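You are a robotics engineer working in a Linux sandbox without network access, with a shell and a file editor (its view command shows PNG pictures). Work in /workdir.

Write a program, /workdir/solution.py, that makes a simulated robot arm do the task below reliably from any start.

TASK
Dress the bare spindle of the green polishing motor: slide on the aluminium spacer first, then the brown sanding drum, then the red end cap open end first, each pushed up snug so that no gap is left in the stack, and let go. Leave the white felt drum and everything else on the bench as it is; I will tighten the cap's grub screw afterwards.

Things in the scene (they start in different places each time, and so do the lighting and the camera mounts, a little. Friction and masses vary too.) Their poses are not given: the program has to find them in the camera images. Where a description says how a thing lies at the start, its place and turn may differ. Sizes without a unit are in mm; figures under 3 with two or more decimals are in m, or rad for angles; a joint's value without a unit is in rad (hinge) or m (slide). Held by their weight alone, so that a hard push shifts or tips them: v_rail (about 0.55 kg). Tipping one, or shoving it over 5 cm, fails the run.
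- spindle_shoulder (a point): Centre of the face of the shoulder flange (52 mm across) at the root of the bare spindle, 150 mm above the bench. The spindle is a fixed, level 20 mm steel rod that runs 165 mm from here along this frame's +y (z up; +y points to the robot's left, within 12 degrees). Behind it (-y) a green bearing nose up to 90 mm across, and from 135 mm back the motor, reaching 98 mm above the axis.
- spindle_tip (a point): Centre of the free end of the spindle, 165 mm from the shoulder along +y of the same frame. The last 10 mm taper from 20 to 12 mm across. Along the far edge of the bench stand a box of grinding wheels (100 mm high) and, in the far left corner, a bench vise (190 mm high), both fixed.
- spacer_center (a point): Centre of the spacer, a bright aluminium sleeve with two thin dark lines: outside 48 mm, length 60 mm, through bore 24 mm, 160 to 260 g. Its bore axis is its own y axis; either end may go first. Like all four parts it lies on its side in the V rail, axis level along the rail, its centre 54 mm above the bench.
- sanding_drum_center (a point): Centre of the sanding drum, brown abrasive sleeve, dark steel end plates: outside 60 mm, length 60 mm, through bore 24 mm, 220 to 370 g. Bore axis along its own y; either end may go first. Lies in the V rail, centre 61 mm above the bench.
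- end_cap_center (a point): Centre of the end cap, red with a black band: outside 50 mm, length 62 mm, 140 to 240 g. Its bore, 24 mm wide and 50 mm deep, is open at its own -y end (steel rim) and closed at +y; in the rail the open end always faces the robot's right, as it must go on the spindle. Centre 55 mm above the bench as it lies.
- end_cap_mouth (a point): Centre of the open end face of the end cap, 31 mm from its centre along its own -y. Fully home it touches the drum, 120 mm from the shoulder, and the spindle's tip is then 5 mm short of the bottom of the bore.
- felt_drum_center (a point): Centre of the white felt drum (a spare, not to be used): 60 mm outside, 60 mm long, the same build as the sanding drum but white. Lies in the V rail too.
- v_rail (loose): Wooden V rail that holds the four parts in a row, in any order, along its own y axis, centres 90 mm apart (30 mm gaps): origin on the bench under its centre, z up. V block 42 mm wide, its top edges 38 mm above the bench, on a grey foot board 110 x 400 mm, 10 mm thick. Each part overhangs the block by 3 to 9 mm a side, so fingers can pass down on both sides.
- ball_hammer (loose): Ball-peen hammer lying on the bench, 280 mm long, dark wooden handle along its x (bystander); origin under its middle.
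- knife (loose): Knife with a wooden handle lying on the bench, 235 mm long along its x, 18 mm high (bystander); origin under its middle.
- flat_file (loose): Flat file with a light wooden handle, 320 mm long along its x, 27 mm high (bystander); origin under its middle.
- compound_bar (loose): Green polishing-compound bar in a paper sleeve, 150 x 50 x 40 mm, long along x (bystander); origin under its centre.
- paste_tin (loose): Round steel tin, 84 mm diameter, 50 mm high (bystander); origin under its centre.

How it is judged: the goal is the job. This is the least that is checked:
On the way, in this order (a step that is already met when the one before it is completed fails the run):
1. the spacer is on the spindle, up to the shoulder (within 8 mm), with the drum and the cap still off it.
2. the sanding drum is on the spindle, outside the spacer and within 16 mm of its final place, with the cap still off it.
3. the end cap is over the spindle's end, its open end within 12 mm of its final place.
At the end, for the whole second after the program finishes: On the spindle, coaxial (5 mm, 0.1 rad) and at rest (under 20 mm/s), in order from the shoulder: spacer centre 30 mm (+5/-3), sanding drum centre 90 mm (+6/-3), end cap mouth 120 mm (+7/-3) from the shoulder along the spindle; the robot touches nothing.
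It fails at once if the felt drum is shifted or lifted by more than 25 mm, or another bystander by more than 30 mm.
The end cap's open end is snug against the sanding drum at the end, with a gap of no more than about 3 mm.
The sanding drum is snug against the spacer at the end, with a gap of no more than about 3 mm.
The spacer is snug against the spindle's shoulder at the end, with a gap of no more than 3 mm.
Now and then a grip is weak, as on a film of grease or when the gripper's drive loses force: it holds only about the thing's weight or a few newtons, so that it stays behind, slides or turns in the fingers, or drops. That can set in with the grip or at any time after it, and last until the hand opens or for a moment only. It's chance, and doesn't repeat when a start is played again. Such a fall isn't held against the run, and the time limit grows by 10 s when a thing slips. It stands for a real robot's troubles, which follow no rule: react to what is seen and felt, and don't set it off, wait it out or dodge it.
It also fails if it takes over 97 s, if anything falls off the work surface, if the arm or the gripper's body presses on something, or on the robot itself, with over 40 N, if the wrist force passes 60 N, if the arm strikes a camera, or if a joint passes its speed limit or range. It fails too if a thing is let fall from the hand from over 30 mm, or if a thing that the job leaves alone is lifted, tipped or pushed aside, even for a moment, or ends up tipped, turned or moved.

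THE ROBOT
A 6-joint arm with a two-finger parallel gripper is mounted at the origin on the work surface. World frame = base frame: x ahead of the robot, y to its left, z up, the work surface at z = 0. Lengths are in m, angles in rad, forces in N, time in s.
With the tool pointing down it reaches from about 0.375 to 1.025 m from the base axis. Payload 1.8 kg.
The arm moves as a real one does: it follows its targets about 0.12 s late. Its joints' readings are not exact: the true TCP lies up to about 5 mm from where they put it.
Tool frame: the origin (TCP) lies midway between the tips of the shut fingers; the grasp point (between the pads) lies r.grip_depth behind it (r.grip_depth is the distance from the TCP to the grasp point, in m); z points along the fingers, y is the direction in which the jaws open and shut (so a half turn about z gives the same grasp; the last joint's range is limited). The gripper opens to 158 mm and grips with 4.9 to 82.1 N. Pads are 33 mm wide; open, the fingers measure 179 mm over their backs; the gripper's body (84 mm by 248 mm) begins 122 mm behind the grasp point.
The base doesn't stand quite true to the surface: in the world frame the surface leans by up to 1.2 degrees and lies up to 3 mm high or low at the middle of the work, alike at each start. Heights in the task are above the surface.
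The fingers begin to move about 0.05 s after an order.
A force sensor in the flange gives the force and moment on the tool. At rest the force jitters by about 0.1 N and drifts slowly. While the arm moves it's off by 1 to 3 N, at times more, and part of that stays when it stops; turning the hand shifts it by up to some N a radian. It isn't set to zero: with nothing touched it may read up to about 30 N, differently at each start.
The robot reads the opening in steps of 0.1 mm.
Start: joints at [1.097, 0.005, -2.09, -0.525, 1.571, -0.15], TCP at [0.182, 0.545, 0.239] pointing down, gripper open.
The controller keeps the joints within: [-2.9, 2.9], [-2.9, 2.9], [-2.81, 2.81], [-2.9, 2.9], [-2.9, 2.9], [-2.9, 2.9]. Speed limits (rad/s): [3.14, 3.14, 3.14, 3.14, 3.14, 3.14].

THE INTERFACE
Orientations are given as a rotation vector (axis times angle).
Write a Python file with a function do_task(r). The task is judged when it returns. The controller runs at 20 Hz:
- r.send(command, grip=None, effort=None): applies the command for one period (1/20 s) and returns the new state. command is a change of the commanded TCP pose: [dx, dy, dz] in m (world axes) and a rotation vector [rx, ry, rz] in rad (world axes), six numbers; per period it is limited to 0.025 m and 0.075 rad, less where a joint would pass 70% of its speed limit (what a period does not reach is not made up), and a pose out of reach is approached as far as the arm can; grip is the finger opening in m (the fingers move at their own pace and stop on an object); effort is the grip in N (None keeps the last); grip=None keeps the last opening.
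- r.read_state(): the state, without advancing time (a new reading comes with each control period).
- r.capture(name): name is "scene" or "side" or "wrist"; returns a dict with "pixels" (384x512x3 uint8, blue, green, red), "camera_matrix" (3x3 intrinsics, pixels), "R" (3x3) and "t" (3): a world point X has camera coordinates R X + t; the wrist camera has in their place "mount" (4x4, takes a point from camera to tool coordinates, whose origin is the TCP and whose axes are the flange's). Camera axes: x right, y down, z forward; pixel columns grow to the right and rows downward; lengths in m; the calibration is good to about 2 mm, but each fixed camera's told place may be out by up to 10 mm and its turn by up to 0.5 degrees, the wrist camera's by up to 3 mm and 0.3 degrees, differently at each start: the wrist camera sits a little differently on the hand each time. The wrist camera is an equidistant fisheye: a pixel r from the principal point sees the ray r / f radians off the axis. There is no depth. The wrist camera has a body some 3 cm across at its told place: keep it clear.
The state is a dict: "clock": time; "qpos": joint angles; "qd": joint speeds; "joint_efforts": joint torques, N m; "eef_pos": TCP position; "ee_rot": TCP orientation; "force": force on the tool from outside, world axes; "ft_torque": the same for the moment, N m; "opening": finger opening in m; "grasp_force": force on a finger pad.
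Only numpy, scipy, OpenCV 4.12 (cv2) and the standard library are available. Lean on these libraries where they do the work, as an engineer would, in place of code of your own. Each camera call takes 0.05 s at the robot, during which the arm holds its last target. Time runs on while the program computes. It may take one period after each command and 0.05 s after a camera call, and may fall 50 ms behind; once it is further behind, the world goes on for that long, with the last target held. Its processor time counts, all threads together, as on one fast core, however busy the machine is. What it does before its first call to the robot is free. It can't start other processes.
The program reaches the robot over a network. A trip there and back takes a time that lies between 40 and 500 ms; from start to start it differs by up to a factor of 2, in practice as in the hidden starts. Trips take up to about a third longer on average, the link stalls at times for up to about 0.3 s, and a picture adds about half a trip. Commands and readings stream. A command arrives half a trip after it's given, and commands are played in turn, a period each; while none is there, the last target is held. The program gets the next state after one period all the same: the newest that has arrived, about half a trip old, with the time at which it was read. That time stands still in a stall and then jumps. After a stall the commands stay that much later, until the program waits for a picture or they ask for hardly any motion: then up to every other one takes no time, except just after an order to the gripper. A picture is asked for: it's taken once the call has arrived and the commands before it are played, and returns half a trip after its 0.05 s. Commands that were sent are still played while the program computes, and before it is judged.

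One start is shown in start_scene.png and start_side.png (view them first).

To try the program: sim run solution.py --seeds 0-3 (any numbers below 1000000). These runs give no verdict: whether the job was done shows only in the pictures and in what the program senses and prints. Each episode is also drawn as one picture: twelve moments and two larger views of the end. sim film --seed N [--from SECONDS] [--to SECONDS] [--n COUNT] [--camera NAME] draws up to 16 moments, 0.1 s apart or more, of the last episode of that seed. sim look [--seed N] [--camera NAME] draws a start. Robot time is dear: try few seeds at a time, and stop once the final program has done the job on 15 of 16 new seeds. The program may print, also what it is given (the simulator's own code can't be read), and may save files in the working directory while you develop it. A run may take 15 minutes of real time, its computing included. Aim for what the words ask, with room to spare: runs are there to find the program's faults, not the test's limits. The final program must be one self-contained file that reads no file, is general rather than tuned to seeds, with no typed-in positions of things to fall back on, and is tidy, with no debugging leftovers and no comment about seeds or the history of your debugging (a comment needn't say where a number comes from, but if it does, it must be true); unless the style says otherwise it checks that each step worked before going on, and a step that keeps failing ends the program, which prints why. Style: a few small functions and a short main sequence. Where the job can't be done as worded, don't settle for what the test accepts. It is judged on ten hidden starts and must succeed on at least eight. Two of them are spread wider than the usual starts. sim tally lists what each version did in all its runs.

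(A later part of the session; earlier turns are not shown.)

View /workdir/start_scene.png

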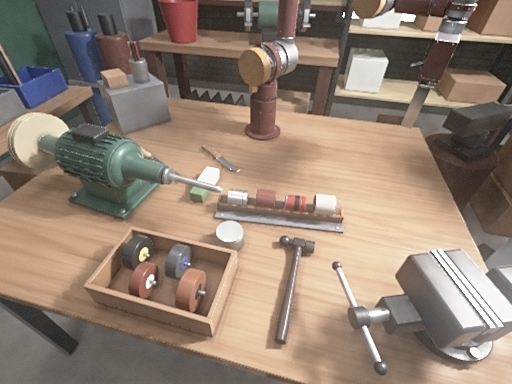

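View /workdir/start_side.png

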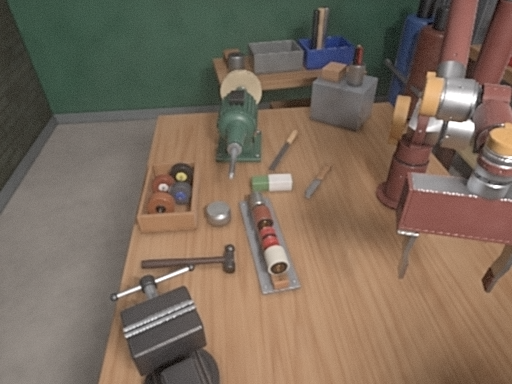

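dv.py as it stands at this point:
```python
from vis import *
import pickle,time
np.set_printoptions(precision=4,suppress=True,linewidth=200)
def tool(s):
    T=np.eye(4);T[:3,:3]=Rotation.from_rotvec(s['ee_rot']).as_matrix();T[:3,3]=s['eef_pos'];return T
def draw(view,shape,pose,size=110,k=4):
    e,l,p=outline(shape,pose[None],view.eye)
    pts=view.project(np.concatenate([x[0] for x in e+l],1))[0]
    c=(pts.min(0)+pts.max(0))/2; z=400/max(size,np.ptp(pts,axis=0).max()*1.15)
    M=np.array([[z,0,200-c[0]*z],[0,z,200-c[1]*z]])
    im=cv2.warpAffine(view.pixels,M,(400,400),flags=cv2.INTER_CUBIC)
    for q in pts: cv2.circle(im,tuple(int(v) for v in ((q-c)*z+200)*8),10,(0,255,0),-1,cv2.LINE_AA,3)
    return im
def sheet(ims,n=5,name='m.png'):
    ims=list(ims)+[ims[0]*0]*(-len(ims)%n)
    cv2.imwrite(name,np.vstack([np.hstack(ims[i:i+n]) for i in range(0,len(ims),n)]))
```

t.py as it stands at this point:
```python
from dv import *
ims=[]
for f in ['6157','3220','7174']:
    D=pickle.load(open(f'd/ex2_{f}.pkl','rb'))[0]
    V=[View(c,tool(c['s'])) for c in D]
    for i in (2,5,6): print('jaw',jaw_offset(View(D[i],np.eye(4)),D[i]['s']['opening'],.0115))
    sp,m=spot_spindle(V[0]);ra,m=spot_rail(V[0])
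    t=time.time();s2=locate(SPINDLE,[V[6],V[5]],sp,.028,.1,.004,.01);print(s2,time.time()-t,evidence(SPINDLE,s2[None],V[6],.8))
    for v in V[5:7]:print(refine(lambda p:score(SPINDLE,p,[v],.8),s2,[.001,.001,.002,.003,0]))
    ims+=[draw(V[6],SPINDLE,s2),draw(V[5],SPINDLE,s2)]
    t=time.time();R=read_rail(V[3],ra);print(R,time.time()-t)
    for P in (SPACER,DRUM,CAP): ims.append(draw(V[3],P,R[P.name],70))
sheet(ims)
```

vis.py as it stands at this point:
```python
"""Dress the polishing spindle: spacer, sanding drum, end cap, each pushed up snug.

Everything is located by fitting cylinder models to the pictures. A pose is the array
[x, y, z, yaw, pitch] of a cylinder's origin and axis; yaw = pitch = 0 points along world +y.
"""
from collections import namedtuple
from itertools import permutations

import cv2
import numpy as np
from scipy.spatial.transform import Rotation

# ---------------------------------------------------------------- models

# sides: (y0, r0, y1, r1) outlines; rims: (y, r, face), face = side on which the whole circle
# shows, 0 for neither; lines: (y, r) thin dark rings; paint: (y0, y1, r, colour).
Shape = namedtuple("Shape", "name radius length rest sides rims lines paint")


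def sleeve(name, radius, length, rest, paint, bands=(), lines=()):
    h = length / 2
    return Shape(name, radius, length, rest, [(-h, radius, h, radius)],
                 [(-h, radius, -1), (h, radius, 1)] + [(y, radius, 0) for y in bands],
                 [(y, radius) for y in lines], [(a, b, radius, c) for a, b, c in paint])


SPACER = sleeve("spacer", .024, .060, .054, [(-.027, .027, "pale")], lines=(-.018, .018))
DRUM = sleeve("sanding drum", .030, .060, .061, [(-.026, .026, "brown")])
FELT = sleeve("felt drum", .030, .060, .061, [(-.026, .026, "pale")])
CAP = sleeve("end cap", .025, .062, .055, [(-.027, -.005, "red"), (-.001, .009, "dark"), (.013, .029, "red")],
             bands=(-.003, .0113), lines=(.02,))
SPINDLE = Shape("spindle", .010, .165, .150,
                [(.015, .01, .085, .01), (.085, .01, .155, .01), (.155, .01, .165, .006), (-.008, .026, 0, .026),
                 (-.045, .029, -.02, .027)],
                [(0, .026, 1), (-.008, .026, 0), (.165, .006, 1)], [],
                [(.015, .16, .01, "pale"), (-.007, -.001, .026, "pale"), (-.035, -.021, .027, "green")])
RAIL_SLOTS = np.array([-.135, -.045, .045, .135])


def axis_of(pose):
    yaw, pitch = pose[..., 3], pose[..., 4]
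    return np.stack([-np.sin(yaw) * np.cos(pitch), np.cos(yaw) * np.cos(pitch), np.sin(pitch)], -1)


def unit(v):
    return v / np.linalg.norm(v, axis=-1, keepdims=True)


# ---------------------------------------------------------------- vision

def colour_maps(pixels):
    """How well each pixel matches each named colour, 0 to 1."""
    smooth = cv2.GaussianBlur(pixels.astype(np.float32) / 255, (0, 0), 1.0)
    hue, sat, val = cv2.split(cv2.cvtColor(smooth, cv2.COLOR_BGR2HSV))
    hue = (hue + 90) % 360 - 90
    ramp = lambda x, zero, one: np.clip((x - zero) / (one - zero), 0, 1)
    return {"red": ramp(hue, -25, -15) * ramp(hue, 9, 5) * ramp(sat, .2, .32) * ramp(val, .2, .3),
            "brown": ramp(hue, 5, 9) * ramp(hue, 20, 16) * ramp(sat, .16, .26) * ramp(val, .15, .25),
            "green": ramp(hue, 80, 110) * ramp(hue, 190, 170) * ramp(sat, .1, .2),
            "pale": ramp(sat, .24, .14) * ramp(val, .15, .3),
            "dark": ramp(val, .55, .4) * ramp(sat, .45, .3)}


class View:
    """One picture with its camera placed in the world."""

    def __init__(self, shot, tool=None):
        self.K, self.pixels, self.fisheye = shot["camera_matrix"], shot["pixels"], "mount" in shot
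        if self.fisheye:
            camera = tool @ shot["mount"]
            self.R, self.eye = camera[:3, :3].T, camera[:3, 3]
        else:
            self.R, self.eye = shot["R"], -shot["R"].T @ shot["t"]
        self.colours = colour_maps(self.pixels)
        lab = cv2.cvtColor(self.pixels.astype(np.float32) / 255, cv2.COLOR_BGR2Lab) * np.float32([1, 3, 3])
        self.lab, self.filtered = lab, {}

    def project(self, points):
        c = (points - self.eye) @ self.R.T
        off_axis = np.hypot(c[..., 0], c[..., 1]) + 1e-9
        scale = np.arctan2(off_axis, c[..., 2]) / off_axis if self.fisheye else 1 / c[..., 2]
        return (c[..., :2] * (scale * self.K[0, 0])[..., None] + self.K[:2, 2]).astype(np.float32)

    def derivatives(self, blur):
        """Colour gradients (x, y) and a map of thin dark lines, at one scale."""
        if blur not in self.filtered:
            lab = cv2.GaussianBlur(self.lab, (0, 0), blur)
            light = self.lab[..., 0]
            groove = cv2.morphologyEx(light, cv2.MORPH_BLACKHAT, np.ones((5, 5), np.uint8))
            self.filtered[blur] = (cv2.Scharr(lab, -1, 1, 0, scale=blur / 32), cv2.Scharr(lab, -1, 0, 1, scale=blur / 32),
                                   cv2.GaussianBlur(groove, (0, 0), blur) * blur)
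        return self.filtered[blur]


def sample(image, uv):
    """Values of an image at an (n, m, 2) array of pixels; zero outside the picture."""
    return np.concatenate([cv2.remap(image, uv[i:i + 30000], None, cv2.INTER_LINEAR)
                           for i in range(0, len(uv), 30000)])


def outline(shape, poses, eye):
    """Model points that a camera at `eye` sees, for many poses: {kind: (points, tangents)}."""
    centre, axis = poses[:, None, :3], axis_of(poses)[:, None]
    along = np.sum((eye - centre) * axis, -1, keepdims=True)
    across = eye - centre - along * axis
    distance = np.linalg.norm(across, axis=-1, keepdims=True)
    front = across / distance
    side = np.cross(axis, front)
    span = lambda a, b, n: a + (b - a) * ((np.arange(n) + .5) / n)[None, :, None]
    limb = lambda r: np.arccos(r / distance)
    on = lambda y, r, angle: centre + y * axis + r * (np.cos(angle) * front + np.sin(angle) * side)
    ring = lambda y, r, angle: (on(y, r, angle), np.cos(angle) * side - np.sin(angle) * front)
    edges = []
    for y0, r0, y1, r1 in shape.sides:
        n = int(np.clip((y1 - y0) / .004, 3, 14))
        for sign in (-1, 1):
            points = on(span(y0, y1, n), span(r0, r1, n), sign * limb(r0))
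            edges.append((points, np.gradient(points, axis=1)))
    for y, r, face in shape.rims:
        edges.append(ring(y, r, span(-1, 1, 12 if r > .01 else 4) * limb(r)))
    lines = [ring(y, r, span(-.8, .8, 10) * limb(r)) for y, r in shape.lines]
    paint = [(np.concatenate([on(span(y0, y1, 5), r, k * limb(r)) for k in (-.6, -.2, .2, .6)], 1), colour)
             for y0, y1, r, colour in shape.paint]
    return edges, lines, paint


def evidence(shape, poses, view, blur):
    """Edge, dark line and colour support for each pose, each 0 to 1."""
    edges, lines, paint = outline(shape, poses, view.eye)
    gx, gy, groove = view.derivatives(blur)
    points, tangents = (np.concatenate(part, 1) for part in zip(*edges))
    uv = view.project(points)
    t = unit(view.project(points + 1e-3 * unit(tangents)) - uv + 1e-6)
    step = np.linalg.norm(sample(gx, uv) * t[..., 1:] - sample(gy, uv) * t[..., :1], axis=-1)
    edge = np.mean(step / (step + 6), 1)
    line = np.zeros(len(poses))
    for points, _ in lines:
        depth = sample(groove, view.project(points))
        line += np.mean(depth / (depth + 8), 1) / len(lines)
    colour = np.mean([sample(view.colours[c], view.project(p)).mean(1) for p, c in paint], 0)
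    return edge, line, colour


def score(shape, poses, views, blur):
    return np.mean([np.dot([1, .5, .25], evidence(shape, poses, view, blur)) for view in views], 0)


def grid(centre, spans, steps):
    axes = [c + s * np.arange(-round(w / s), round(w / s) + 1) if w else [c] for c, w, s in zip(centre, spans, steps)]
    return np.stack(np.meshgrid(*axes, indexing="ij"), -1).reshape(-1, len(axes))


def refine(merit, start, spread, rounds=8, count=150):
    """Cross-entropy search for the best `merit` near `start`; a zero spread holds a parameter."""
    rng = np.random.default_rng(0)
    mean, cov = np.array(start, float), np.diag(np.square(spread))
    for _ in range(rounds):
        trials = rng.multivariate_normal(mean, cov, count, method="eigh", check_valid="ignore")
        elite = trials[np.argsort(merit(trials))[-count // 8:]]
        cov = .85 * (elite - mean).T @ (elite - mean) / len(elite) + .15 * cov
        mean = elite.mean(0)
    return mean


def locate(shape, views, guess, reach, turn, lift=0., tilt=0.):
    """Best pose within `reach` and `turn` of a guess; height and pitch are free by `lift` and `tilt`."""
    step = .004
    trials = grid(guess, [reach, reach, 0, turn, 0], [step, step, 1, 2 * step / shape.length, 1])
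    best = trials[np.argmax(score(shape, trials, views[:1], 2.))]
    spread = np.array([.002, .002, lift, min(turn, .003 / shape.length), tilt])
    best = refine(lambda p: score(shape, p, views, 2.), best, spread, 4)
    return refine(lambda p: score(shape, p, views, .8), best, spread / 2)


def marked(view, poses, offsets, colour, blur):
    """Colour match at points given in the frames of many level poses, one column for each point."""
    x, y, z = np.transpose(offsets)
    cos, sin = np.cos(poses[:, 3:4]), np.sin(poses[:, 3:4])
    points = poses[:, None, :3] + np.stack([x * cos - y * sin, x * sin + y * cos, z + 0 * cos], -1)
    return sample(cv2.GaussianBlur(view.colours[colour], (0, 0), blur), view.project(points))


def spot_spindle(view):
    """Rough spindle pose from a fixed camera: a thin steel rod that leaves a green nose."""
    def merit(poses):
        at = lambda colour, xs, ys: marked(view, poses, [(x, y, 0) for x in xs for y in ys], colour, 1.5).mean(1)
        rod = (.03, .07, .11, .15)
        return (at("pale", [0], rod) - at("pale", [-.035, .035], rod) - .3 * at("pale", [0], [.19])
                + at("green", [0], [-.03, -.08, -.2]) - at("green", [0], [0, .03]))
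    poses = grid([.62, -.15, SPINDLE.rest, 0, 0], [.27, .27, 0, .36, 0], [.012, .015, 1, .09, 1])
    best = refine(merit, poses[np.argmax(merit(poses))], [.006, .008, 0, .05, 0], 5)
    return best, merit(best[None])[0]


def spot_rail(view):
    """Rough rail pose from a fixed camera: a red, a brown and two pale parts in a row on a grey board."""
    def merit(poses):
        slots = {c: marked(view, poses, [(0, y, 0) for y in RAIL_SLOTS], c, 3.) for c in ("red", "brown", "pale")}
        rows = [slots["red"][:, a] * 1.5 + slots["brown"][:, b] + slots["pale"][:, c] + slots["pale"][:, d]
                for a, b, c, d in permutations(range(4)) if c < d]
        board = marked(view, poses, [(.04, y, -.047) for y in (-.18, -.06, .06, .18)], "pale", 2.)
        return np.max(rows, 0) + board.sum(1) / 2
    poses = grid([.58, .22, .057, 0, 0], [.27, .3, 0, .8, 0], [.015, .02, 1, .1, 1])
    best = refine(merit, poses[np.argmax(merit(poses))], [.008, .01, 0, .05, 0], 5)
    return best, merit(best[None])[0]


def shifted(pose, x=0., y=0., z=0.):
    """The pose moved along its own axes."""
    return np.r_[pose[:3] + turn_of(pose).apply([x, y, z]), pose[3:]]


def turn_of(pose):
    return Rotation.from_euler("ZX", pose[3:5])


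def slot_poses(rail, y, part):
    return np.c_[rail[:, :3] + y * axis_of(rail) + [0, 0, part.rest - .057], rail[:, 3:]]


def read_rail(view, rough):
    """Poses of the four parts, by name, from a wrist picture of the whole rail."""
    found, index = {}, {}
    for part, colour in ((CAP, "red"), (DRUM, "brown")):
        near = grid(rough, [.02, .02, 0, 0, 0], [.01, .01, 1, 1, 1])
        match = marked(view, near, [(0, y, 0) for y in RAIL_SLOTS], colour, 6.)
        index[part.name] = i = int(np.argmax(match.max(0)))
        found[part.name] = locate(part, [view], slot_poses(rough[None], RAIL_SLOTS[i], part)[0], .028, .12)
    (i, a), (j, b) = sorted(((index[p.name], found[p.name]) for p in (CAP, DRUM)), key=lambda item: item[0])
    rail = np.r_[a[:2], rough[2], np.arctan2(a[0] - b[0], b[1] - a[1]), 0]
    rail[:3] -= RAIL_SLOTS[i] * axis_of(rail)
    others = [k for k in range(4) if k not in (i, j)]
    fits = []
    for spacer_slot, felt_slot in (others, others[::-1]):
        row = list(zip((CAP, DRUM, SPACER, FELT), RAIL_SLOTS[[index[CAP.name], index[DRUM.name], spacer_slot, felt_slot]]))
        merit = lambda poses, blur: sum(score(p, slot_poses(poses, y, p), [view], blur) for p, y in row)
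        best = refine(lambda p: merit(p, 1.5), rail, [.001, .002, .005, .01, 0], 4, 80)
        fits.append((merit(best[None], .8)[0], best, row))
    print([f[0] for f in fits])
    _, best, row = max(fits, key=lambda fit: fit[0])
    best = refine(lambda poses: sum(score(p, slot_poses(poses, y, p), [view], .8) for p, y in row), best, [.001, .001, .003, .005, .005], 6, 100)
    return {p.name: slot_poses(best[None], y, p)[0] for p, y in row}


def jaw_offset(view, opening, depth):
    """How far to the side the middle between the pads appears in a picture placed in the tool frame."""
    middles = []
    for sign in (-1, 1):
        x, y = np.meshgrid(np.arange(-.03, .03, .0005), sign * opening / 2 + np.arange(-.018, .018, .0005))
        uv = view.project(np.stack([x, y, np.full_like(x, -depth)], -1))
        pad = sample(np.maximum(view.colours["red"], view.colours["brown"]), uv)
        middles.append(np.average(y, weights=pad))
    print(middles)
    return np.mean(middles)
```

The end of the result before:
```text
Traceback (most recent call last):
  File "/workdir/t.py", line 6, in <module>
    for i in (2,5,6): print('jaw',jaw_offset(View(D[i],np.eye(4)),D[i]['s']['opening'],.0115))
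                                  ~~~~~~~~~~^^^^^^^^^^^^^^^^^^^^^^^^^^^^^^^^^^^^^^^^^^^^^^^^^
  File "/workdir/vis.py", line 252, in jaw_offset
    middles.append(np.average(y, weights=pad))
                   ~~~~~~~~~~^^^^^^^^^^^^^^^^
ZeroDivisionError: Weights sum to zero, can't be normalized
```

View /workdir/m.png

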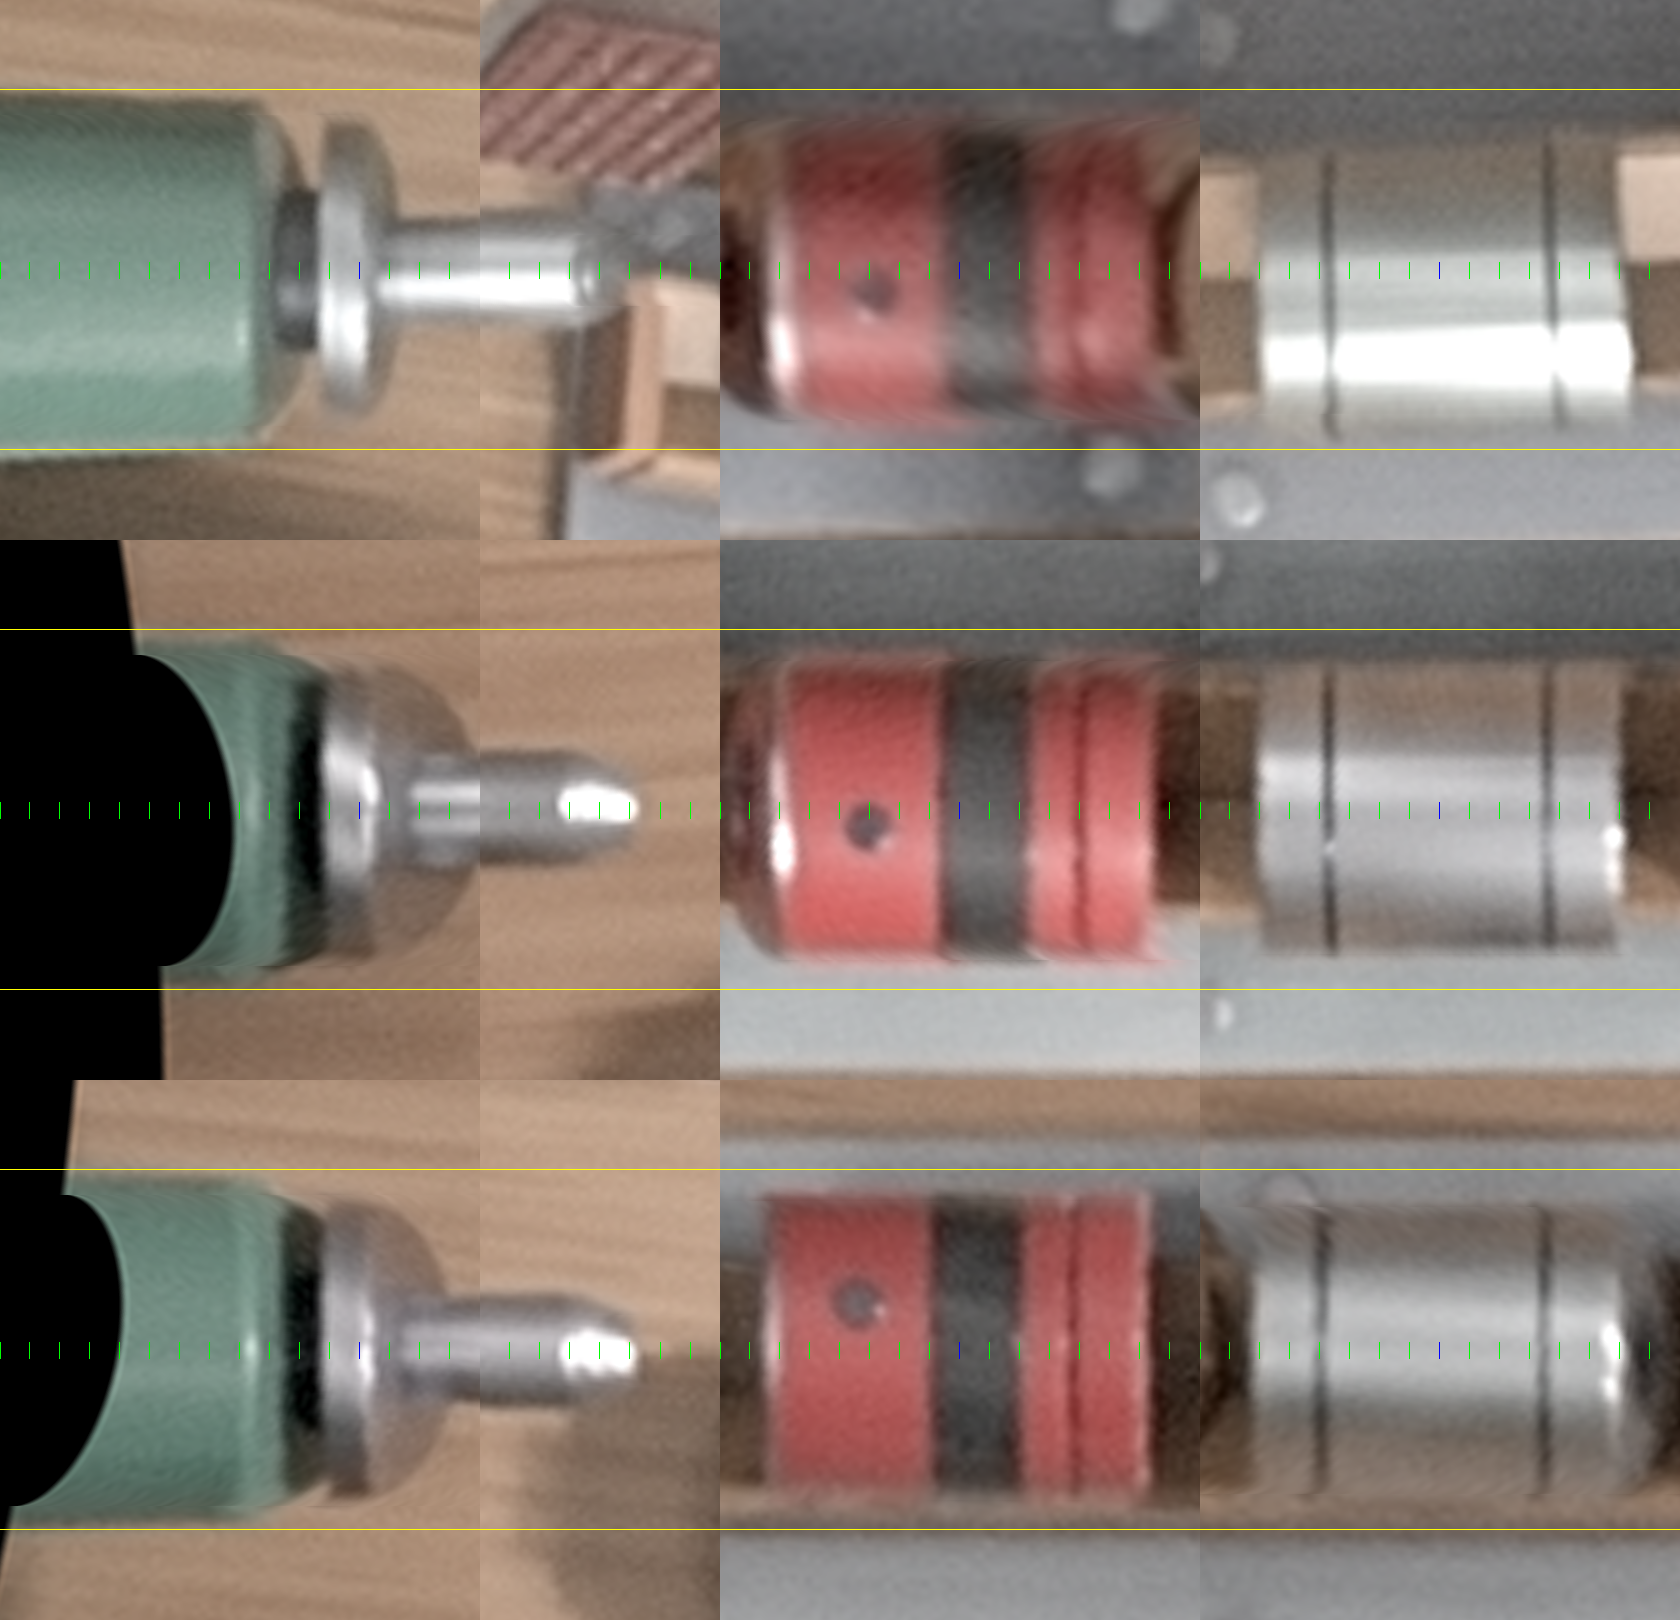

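```bash
cd /workdir; cat > t2.py <<'E'
from dv import *
rows=[]
for f in ['6157','3220','7174']:
    D=pickle.load(open(f'd/ex2_{f}.pkl','rb'))[0]
    row=[]
    for i in (2,6):
      v=View(D[i],np.eye(4));o=D[i]['s']['opening']
      for sg in(-1,1):
        z,x=np.meshgrid(np.arange(-.06,.02,1/6000),np.arange(.03,-.03,-1/6000))
        im=cv2.remap(v.pixels,v.project(np.stack([x,x*0+sg*o/2,z],-1)),None,cv2.INTER_CUBIC)
        for zz in (-.03,0): cv2.line(im,(int((zz+.06)*6000),0),(int((zz+.06)*6000),400),(0,255,0))
        for xx in (-.0165,.0165): cv2.line(im,(0,int((.03-xx)*6000)),(500,int((.03-xx)*6000)),(0,255,0))
        row.append(im)
    rows.append(np.hstack(row))
cv2.imwrite('m2.png',np.vstack(rows))
E
python3 t2.py; sed -i '/jaw/d' t.py; OMP_NUM_THREADS=1 python3 t.py
```

View /workdir/m2.png

View /workdir/m.png

```text
[ 0.6233 -0.0984  0.153   0.1834 -0.0041] 0.7309653759002686 (array([0.4785], dtype=float32), array([0.]), array([0.7451], dtype=float32))
[ 0.623  -0.0982  0.1537  0.1812 -0.0041]
[ 0.6225 -0.0985  0.1487  0.1888 -0.0041]
[np.float64(3.213491953909397), np.float64(2.8564448188990355)]
{'end cap': array([ 0.5709,  0.4442,  0.0601,  0.0121, -0.0081]), 'sanding drum': array([ 0.572 ,  0.3542,  0.0668,  0.0121, -0.0081]), 'spacer': array([ 0.5741,  0.1743,  0.0613,  0.0121, -0.0081]), 'felt drum': array([ 0.573 ,  0.2643,  0.0675,  0.0121, -0.0081])} 0.8214795589447021
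[ 0.6279 -0.1558  0.149  -0.0725  0.0222] 0.6292867660522461 (array([0.4913], dtype=float32), array([0.]), array([0.5791], dtype=float32))
[ 0.6294 -0.1574  0.1462 -0.0683  0.0222]
[ 0.6266 -0.1562  0.1443 -0.0754  0.0222]
[np.float64(3.438539430499077), np.float64(2.9106796109117568)]
{'end cap': array([0.5226, 0.2903, 0.055 , 0.486 , 0.0374]), 'sanding drum': array([0.4806, 0.3698, 0.0644, 0.486 , 0.0374]), 'spacer': array([0.5646, 0.2108, 0.0507, 0.486 , 0.0374]), 'felt drum': array([0.4386, 0.4493, 0.0678, 0.486 , 0.0374])} 0.7941832542419434
[ 0.6452 -0.1357  0.1516  0.1251  0.016 ] 0.5334093570709229 (array([0.5293], dtype=float32), array([0.]), array([0.8006], dtype=float32))
[ 0.6465 -0.137   0.1492  0.1255  0.016 ]
[ 0.6443 -0.1357  0.1477  0.1243  0.016 ]
[np.float64(3.128426246345043), np.float64(2.8519243262708187)]
{'end cap': array([0.44  , 0.1538, 0.054 , 0.1402, 0.0311]), 'sanding drum': array([0.4148, 0.3319, 0.0656, 0.1402, 0.0311]), 'spacer': array([0.4525, 0.0647, 0.0502, 0.1402, 0.0311]), 'felt drum': array([0.4274, 0.2428, 0.0628, 0.1402, 0.0311])} 0.7620031833648682
```

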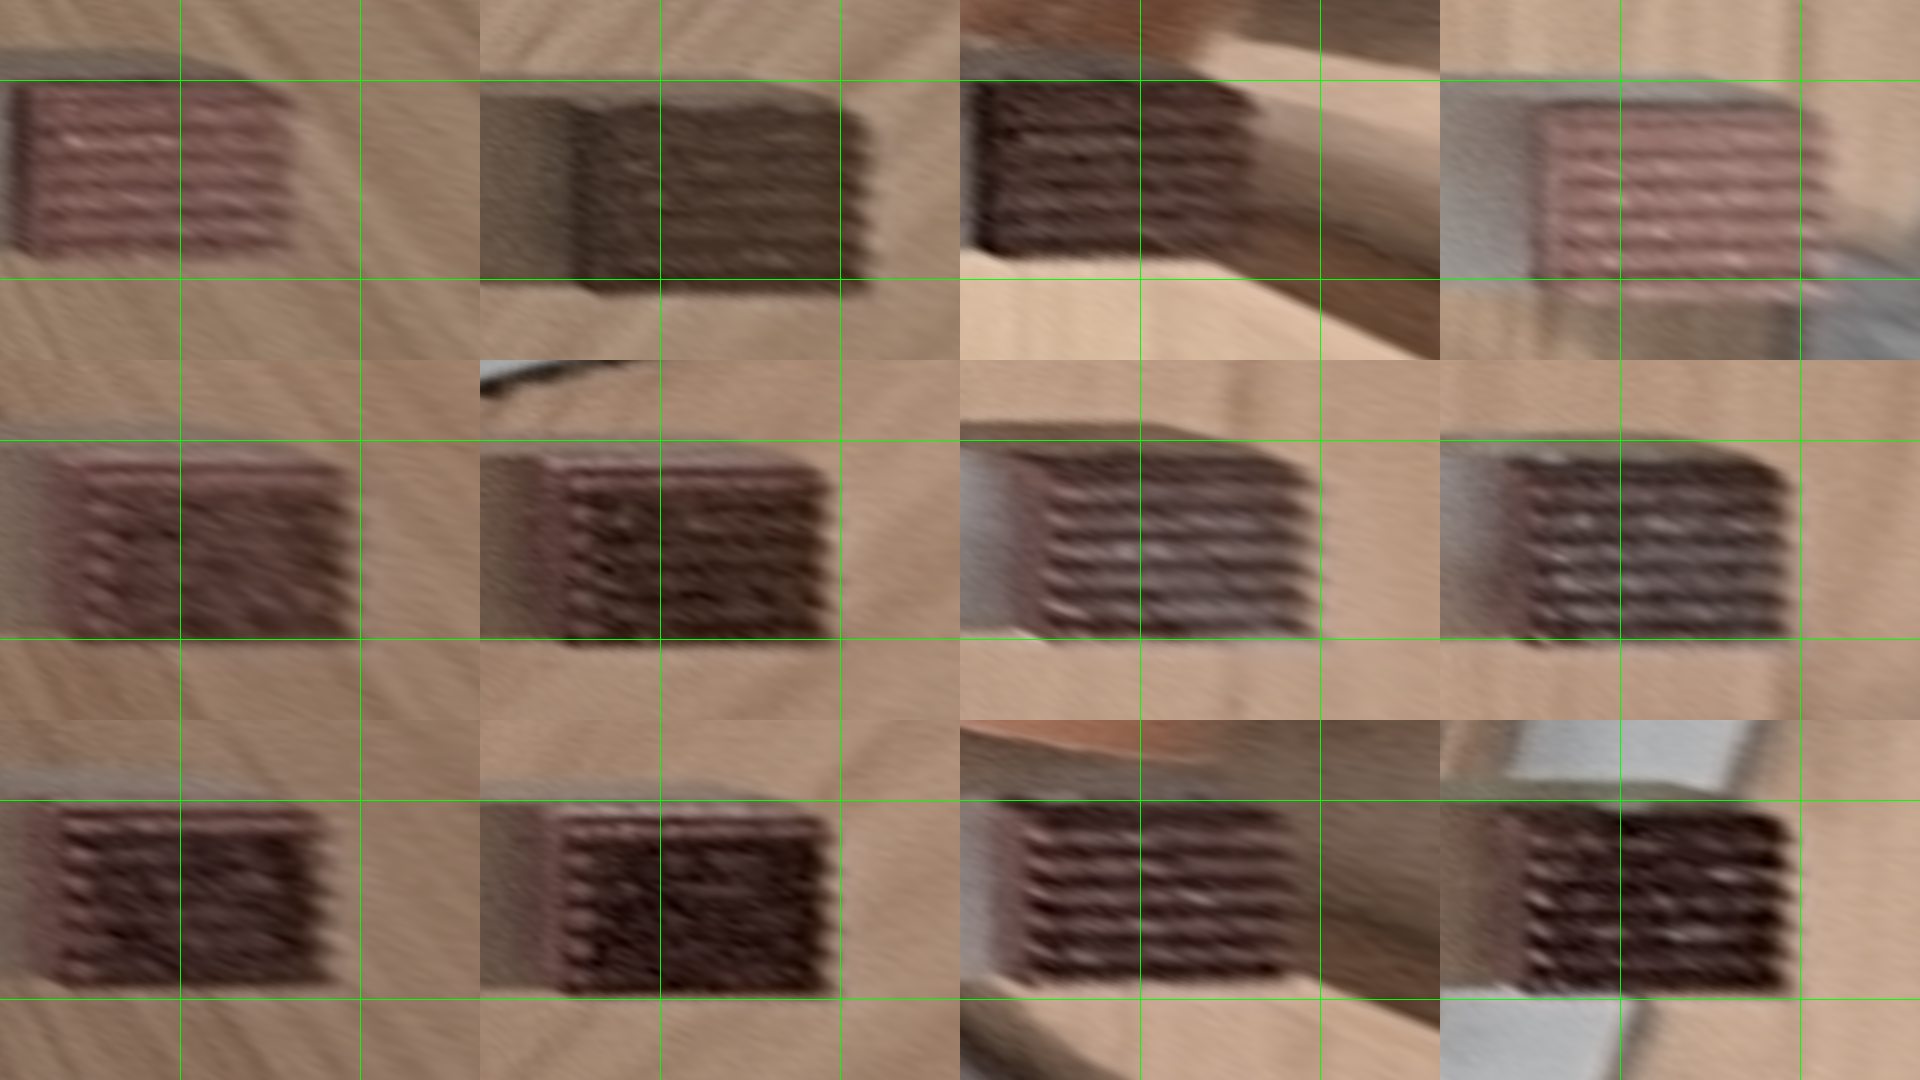

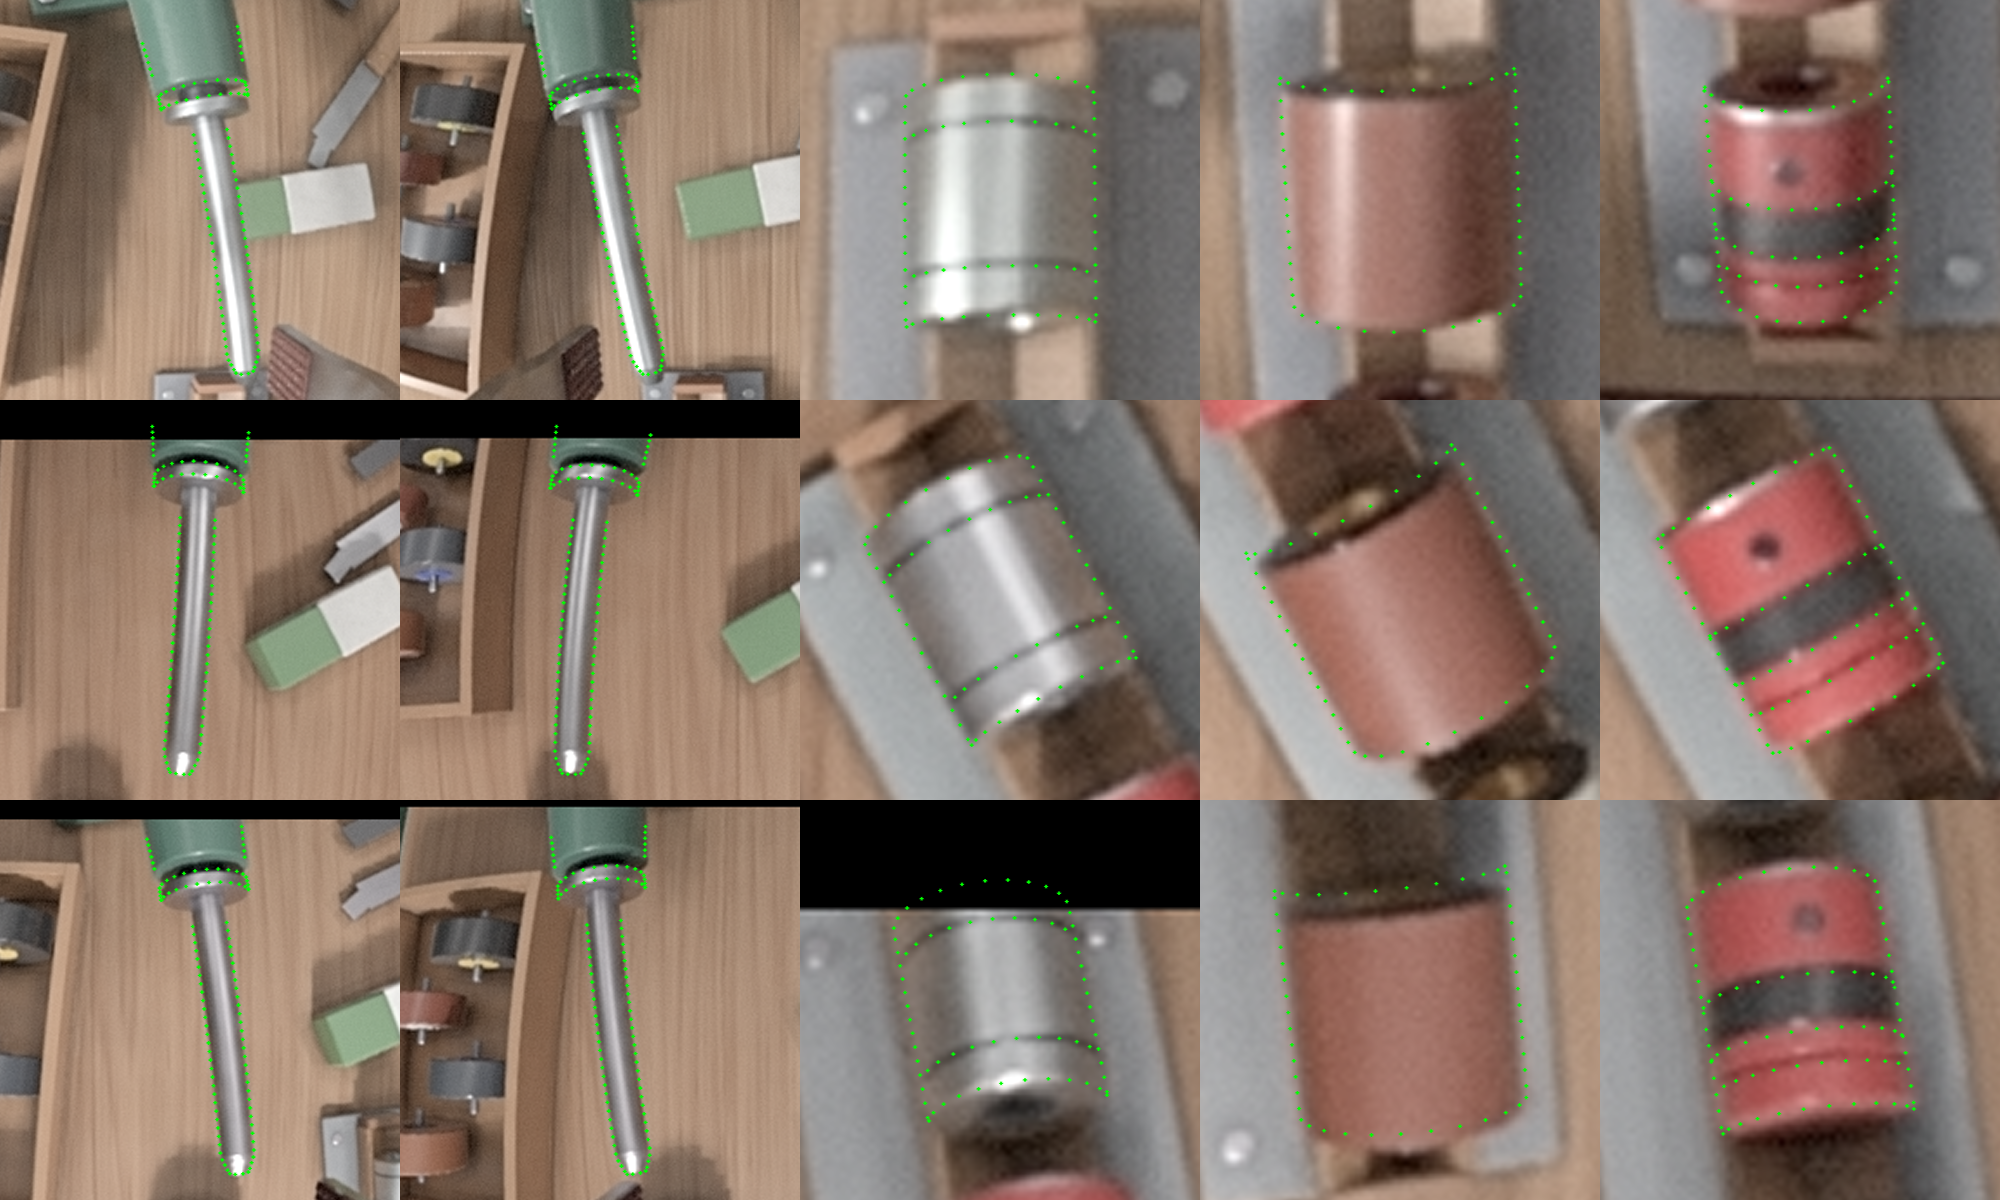

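```bash
cd /workdir; python3 - <<'E'
s=open('vis.py').read()
a=s.index('def read_rail');
s=s[:a]+'''def read_rail(view, rough):
    """Poses of the three wanted parts, by name, from a wrist picture of the whole rail."""
    near = grid(rough, [.02, .02, 0, 0, 0], [.01, .01, 1, 1, 1])
    slots = {}
    for part, colour in ((CAP, "red"), (DRUM, "brown")):
        i = int(np.argmax(marked(view, near, [(0, y, 0) for y in RAIL_SLOTS], colour, 6.).max(0)))
        slots[i] = part, locate(part, [view], shifted(rough, y=RAIL_SLOTS[i], z=part.rest - rough[2]), .028, .12)
    first, last = sorted(slots)
    a, b = slots[first][1], slots[last][1]
    rail = shifted(np.r_[a[:2], 0, np.arctan2(a[0] - b[0], b[1] - a[1]), 0], y=-RAIL_SLOTS[first])
    found = {part.name: np.r_[pose[:3], rail[3:]] for part, pose in slots.values()}
    pale = []
    for i in set(range(4)) - set(slots):
        fits = [slide_fit(p, [view], shifted(rail, y=RAIL_SLOTS[i], z=p.rest), .012) for p in (SPACER, FELT)]
        spacer, felt = (score(p, fit[None], [view], .8)[0] for p, fit in zip((SPACER, FELT), fits))
        pale.append((spacer - felt, fits[0]))
    print([p[0] for p in pale])
    found[SPACER.name] = max(pale, key=lambda item: item[0])[1]
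    return found


def slide_fit(shape, views, pose, reach):
    """Best pose within `reach` along the shape's own axis."""
    trials = pose + np.outer(np.arange(-reach, reach, .0004), np.r_[axis_of(pose), 0, 0])
    return trials[np.argmax(score(shape, trials, views, .8))]


def jaw_offset(view, opening):
    """How far to the side the middle between the fingertips appears, in a view placed in the tool frame."""
    gx, _, _ = view.derivatives(.8)
    shift, spread, _, _ = np.meshgrid(np.arange(-.008, .008, .0002), np.arange(-.003, .003, .0004), 0, 0)
    shift, spread = shift.reshape(-1, 1), spread.reshape(-1, 1)
    total = 0
    for sign in (-1, 1):
        x, y = np.broadcast_arrays(np.linspace(-.012, .008, 20), shift + sign * (opening / 2 + spread))
        total += np.sqrt(np.linalg.norm(sample(gx, view.project(np.stack([x, y, 0 * x], -1))).mean(1), axis=-1))
    print(spread[np.argmax(total), 0])
    return shift[np.argmax(total), 0]
'''
s=s.replace('''def slot_poses(rail, y, part):
    return np.c_[rail[:, :3] + y * axis_of(rail) + [0, 0, part.rest - .057], rail[:, 3:]]


''','')
s=s.replace('''    return refine(lambda p: score(shape, p, views, .8), best, spread / 2)''','''    return refine(lambda p: score(shape, p, views, .8), slide_fit(shape, views, best, .014), spread / 2, 6)''')
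s=s.replace("[1, .5, .25]","[1, .5, .4]")
open('vis.py','w').write(s)
E
cat > t.py <<'E'
from dv import *
ims=[]
for f in ['6157','3220','7174']:
    D=pickle.load(open(f'd/ex2_{f}.pkl','rb'))[0]
    V=[View(c,tool(c['s'])) for c in D]
    for i in (2,5,6): print('jaw',jaw_offset(View(D[i],np.eye(4)),D[i]['s']['opening']))
    sp,m=spot_spindle(V[0]);ra,m=spot_rail(V[0])
    t=time.time();s2=locate(SPINDLE,[V[6],V[5]],sp,.028,.1,.004,.01);print(s2,time.time()-t,evidence(SPINDLE,s2[None],V[6],.8))
    print(score(SPINDLE,np.array([shifted(s2,y=y/1000) for y in range(-12,13,2)]),V[5:7],.8))
    t=time.time();R=read_rail(V[3],ra);print(R,time.time()-t)
E
OMP_NUM_THREADS=1 python3 t.py
```

```text
0.0010000000000000018
jaw -0.0026000000000000094
0.001400000000000002
jaw -0.0026000000000000094
-0.003
jaw -0.007000000000000002
[ 0.6223 -0.0904  0.1517  0.1887  0.0046] 0.7247252464294434 (array([0.479], dtype=float32), array([0.]), array([0.7839], dtype=float32))
[0.7836 0.7765 0.7794 0.7586 0.7443 0.7624 0.8011 0.7677 0.7296 0.6968 0.6681 0.6264 0.6073]
[np.float64(0.3423524677753448), np.float64(-0.17938608303666115)]
{'end cap': array([0.5712, 0.4473, 0.055 , 0.0156, 0.    ]), 'sanding drum': array([0.5727, 0.3569, 0.061 , 0.0156, 0.    ]), 'spacer': array([0.5755, 0.1729, 0.054 , 0.0156, 0.    ])} 0.42202115058898926
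0.0010000000000000018
jaw 0.0001999999999999849
0.0010000000000000018
jaw -1.3877787807814457e-17
0.0010000000000000018
jaw -1.3877787807814457e-17
[ 0.628  -0.1558  0.1488 -0.0722  0.0217] 0.44814538955688477 (array([0.491], dtype=float32), array([0.]), array([0.5795], dtype=float32))
[0.6085 0.6045 0.6075 0.6247 0.645  0.6901 0.7238 0.7052 0.6684 0.6576 0.6642 0.6575 0.6292]
[np.float64(0.4109848886728287), np.float64(-0.06270884582772851)]
{'end cap': array([0.5233, 0.2891, 0.055 , 0.4865, 0.    ]), 'sanding drum': array([0.4784, 0.374 , 0.061 , 0.4865, 0.    ]), 'spacer': array([0.5647, 0.211 , 0.054 , 0.4865, 0.    ])} 0.33308935165405273
0.001400000000000002
jaw -0.0006000000000000128
0.001400000000000002
jaw -0.0006000000000000128
0.001400000000000002
jaw -0.0004000000000000132
[ 0.6454 -0.1357  0.1518  0.1264  0.0133] 0.46962833404541016 (array([0.5283], dtype=float32), array([0.]), array([0.8023], dtype=float32))
[0.7812 0.7752 0.7865 0.7933 0.7982 0.8154 0.8412 0.8162 0.7602 0.7264 0.7132 0.6902 0.6533]
[np.float64(0.17161297053098679), np.float64(-0.06065262109041214)]
{'end cap': array([0.4396, 0.1519, 0.055 , 0.142 , 0.    ]), 'sanding drum': array([0.4131, 0.3376, 0.061 , 0.142 , 0.    ]), 'spacer': array([0.4519, 0.066 , 0.054 , 0.142 , 0.    ])} 0.35017871856689453
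```

```bash
cd /workdir; sed -i 's/(-.035, -.021, .027, "green")\])/(-.017, -.012, .015, "dark"),\n                 (-.035, -.021, .027, "green")])/; /^    print(/d' vis.py
cat > arm0.py <<'E'


# ---------------------------------------------------------------- arm

PERIOD = .05
TOOL_IN_HAND = Rotation.from_matrix([[0, -1, 0], [-1, 0, 0], [0, 0, -1]])


class Arm:
    """Moves the hand by poses of its grasp point; at yaw 0 it holds a part along y, camera toward -y."""

    def __init__(self, r):
        self.r, self.state, self.camera_shift = r, r.read_state(), 0.
        self.target = np.r_[self.pose()[:4], 0.]
        shot = r.capture("wrist")
        self.camera_shift = -jaw_offset(View(shot, np.eye(4)), self.state["opening"])

    def pose(self):
        tool = Rotation.from_rotvec(self.state["ee_rot"])
        x, y, z = (tool * TOOL_IN_HAND.inv()).apply([0, 1, 0])
        yaw = (np.arctan2(-x, y) + np.pi / 2) % (2 * np.pi) - np.pi / 2
        return np.r_[self.state["eef_pos"] - tool.apply([0, 0, self.r.grip_depth]), yaw, np.arcsin(z)]

    def step(self, target=None, **grip):
        target = self.target if target is None else target
        old, new = (shifted(p, z=-self.r.grip_depth) for p in (self.target, target))
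        turn = (turn_of(new) * turn_of(old).inv()).as_rotvec()
        self.target, self.state = target, self.r.send(np.r_[new[:3] - old[:3], turn], **grip)

    def move(self, goal, speed=.4, **grip):
        start = self.target
        duration = max(1.5 * np.linalg.norm((goal - start)[:3]) / speed, 1.5 * np.linalg.norm((goal - start)[3:]) / 1.4,
                       np.sqrt(6 * np.linalg.norm((goal - start)[:3]) / 1.5))
        for u in np.linspace(0, 1, int(duration / PERIOD) + 3)[1:]:
            self.step(start + (goal - start) * u * u * (3 - 2 * u), **grip)

    def settle(self, limit=20):
        trail = []
        for _ in range(limit):
            self.step()
            trail.append((self.state["clock"], self.pose()))
            if len(trail) > 4 and trail[-1][0] - trail[-3][0] > .09 and np.abs(trail[-1][1] - trail[-3][1])[:3].max() < .0003:
                return

    def look(self):
        self.settle()
        shot = self.r.capture("wrist")
        self.state = self.r.read_state()
        tool = np.eye(4)
        tool[:3, :3] = Rotation.from_rotvec(self.state["ee_rot"]).as_matrix()
        tool[:3, 3] = self.state["eef_pos"] + tool[:3, 1] * self.camera_shift
        return View(shot, tool)

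    def grip(self, opening, effort=None):
        trail = []
        for _ in range(30):
            self.step(grip=opening, effort=effort)
            trail.append(self.state["opening"])
            if len(trail) > 7 and abs(trail[-1] - trail[-4]) < .0003:
                break
        return trail[-1]
E
cat > harness.py <<'E'


import pickle as _pk, time as _tm, traceback as _tb
np.set_printoptions(precision=4, suppress=True, linewidth=200)
class _Log:
    def __init__(s, r): s.r=r; s.grip_depth=r.grip_depth; s.shots=[]; s.log=[]; s.cmd=np.zeros(3)
    def send(s, c, grip=None, effort=None):
        st=s.r.send(c, grip=grip, effort=effort); s.cmd=s.cmd+np.asarray(c)[:3]; s.log.append((s.cmd,grip,effort,st)); return st
    def read_state(s): return s.r.read_state()
    def capture(s, n):
        c=s.r.capture(n); d=dict(c); d['name']=n; d['s']=s.r.read_state(); s.shots.append(d); return c
_inner=do_task
NOTES=[]
def do_task(r):
    global _L
    _L=L=_Log(r)
    try: _inner(L)
    except Exception: print(_tb.format_exc())
    k=int(abs([c for c in L.shots if c['name']=='scene'][0]['t'][0])*1e5)
    print('log',k)
    _pk.dump((L.shots,L.log,NOTES),open('d/%s_%d.pkl'%(TAG,k),'wb'))
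E
cat > ex3m.py <<'E'
TAG='ex3'
def do_task(r):
    scene=View(r.capture('scene')); arm=Arm(r)
    P=lambda *a: print('%.2f'%arm.state['clock'],*a)
    sp,m=spot_spindle(scene); ra,m2=spot_rail(scene); P(sp,m,ra,m2,arm.camera_shift)
    arm.move(shifted(ra,y=.05,z=.2)); v=arm.look(); P('err',arm.pose()-arm.target)
    parts=read_rail(v,ra); P(parts)
    vs=[]
    for x in (-.06,.06):
        arm.move(shifted(sp,x=x,y=.15,z=.075)); vs.append(arm.look()); P('err',arm.pose()-arm.target)
    sp=locate(SPINDLE,vs,sp,.028,.14,.004,.01); P('spindle',sp); NOTES.append(('sp',sp))
    depth=0
    for part in (SPACER,DRUM,CAP):
        p=parts[part.name]
        arm.move(np.r_[p[:2],.22,p[3:]],grip=2*part.radius+.03)
        arm.move(p,.25); v=arm.look()
        q=refine(lambda x:score(part,x,[v],1.5),p,[.002,.002,.003,.01,0],4)
        q=refine(lambda x:score(part,x,[v],.8),q,[.001,.001,.002,.01,.01]); P(part.name,p,q,'err',arm.pose()-arm.target); NOTES.append((part.name,len(r.shots)-1,q))
        arm.move(arm.target+np.r_[q[:3]-arm.pose()[:3],0,0]); arm.settle()
        f0=arm.state['force']; o=arm.grip(0,40); P('grip',o,arm.state['grasp_force'],arm.state['force']-f0)
        v=arm.look(); h=arm.pose()
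        q=refine(lambda x:score(part,x,[v],.8),q,[.001,.001,.002,.01,.01]); P('held',turn_of(h).inv().apply(q[:3]-h[:3]),q[3:]-h[3:]); NOTES.append((part.name,len(r.shots)-1,q))
        arm.move(np.r_[arm.target[:2],.15,arm.target[3:]],.3)
        pre=shifted(sp,y=.165+.031+.015); pre[4]=0
        arm.move(pre); v=arm.look(); h=arm.pose()
        q=refine(lambda x:score(part,x,[v],1.5),h,[.002,.002,.003,.01,.01],4)
        q=refine(lambda x:score(part,x,[v],.8),q,[.001,.001,.002,.01,.01]); P('held',turn_of(h).inv().apply(q[:3]-h[:3]),q[3:]-h[3:]); NOTES.append((part.name,len(r.shots)-1,q))
        ROD=SPINDLE._replace(sides=[(.125,.01,.155,.01),(.155,.01,.165,.006)],rims=[(.165,.006,1)],paint=[(.125,.16,.01,'pale')])
        s2=refine(lambda x:score(ROD,x,[v],.8),sp,[.001,.001,0,0,0]); P('rod',s2-sp,'err',h-arm.target)
        R=turn_of(sp).inv()
        f0=arm.state['force']
        F=lambda: R.apply(arm.state['force']-f0)
        loc=lambda p: R.apply(p[:3]-sp[:3])*1000
        def creep(d,v,dist,lim):
            f1=F()
            for k in range(int(dist/v/.05)):
                arm.step(np.r_[arm.target[:3]+R.inv().apply(d)*v*.05,arm.target[3:]])
                if -(F()-f1)@d>lim: break
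            P('creep',d,'cmd',loc(arm.target),'at',loc(arm.pose()),F())
        creep(np.array([0,-1,0]),.02,.055,10)
        if loc(arm.pose())[1]>170: return
        if part is SPACER:
            c=arm.target
            for d in ([1,0,0],[-1,0,0],[0,0,1],[0,0,-1]):
                creep(np.array(d),.004,.008,4); arm.move(c); arm.settle()
        creep(np.array([0,-1,0]),.04,loc(arm.target)[1]/1000-depth-.04,15)
        creep(np.array([0,-1,0]),.008,.02,10)
        arm.settle(); P(loc(arm.target),loc(arm.pose()),F())
        arm.look()
        arm.grip(2*part.radius+.03); arm.look()
        arm.move(np.r_[arm.target[:2],.22,arm.target[3:]],.3); arm.look()
        depth+=.06
    r.capture('scene')
E
cat vis.py arm0.py ex3m.py harness.py > ex3.py; sim run ex3.py --seeds 2
```

```text
seed 2: ran (17.79 s, 0.52 s of it while the program computed)
  peaks (forces smoothed over 0.04 s; joint_speed as a share of its limit): {'wrist_N': 20.35, 'joint_speed': 0.32}
  printed:
    0.21 [ 0.6315 -0.1627  0.15    0.0426  0.    ] 1.4770128 [0.5017 0.3291 0.057  0.4761 0.    ] 5.616354 -0.0001999999999999849
    3.80 err [0.0009 0.0018 0.0014 0.0001 0.0001]
    3.80 {'end cap': array([0.5215, 0.2886, 0.055 , 0.486 , 0.    ]), 'sanding drum': array([0.4768, 0.3731, 0.061 , 0.486 , 0.    ]), 'spacer': array([0.5631, 0.2097, 0.054 , 0.486 , 0.    ])}
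    6.13 err [ 0.0007  0.0017  0.0013 -0.0002  0.0001]
    7.75 err [0.001  0.0019 0.0002 0.0003 0.0003]
    7.75 spindle [ 0.6281 -0.1566  0.1482 -0.0732  0.0161]
    10.66 spacer [0.5631 0.2097 0.054  0.486  0.    ] [0.5637 0.2113 0.0529 0.4746 0.0169] err [ 0.0013  0.0022  0.0021  0.0007 -0.0003]
    11.71 grip 0.047792 39.98609878588468 [ 0.2676  0.1349 -0.2395]
    12.13 held [-0.0002 -0.001   0.0022] [0.0019 0.0136]
    14.46 held [-0.0001 -0.0013  0.0022] [0.0107 0.0075]
    14.46 rod [-0.     -0.0003  0.     -0.     -0.    ] err [ 0.0009  0.0011  0.0014 -0.0006 -0.0005]
    16.41 creep [ 0 -1  0] cmd [ -0. 173.   0.] at [ -1.3553 186.5021  -1.5695] [  5.6849  10.2946 -13.0724]
    log 3220
seed 2 drawn, picture: /workdir/pics/film_5_2.png
1 run
```

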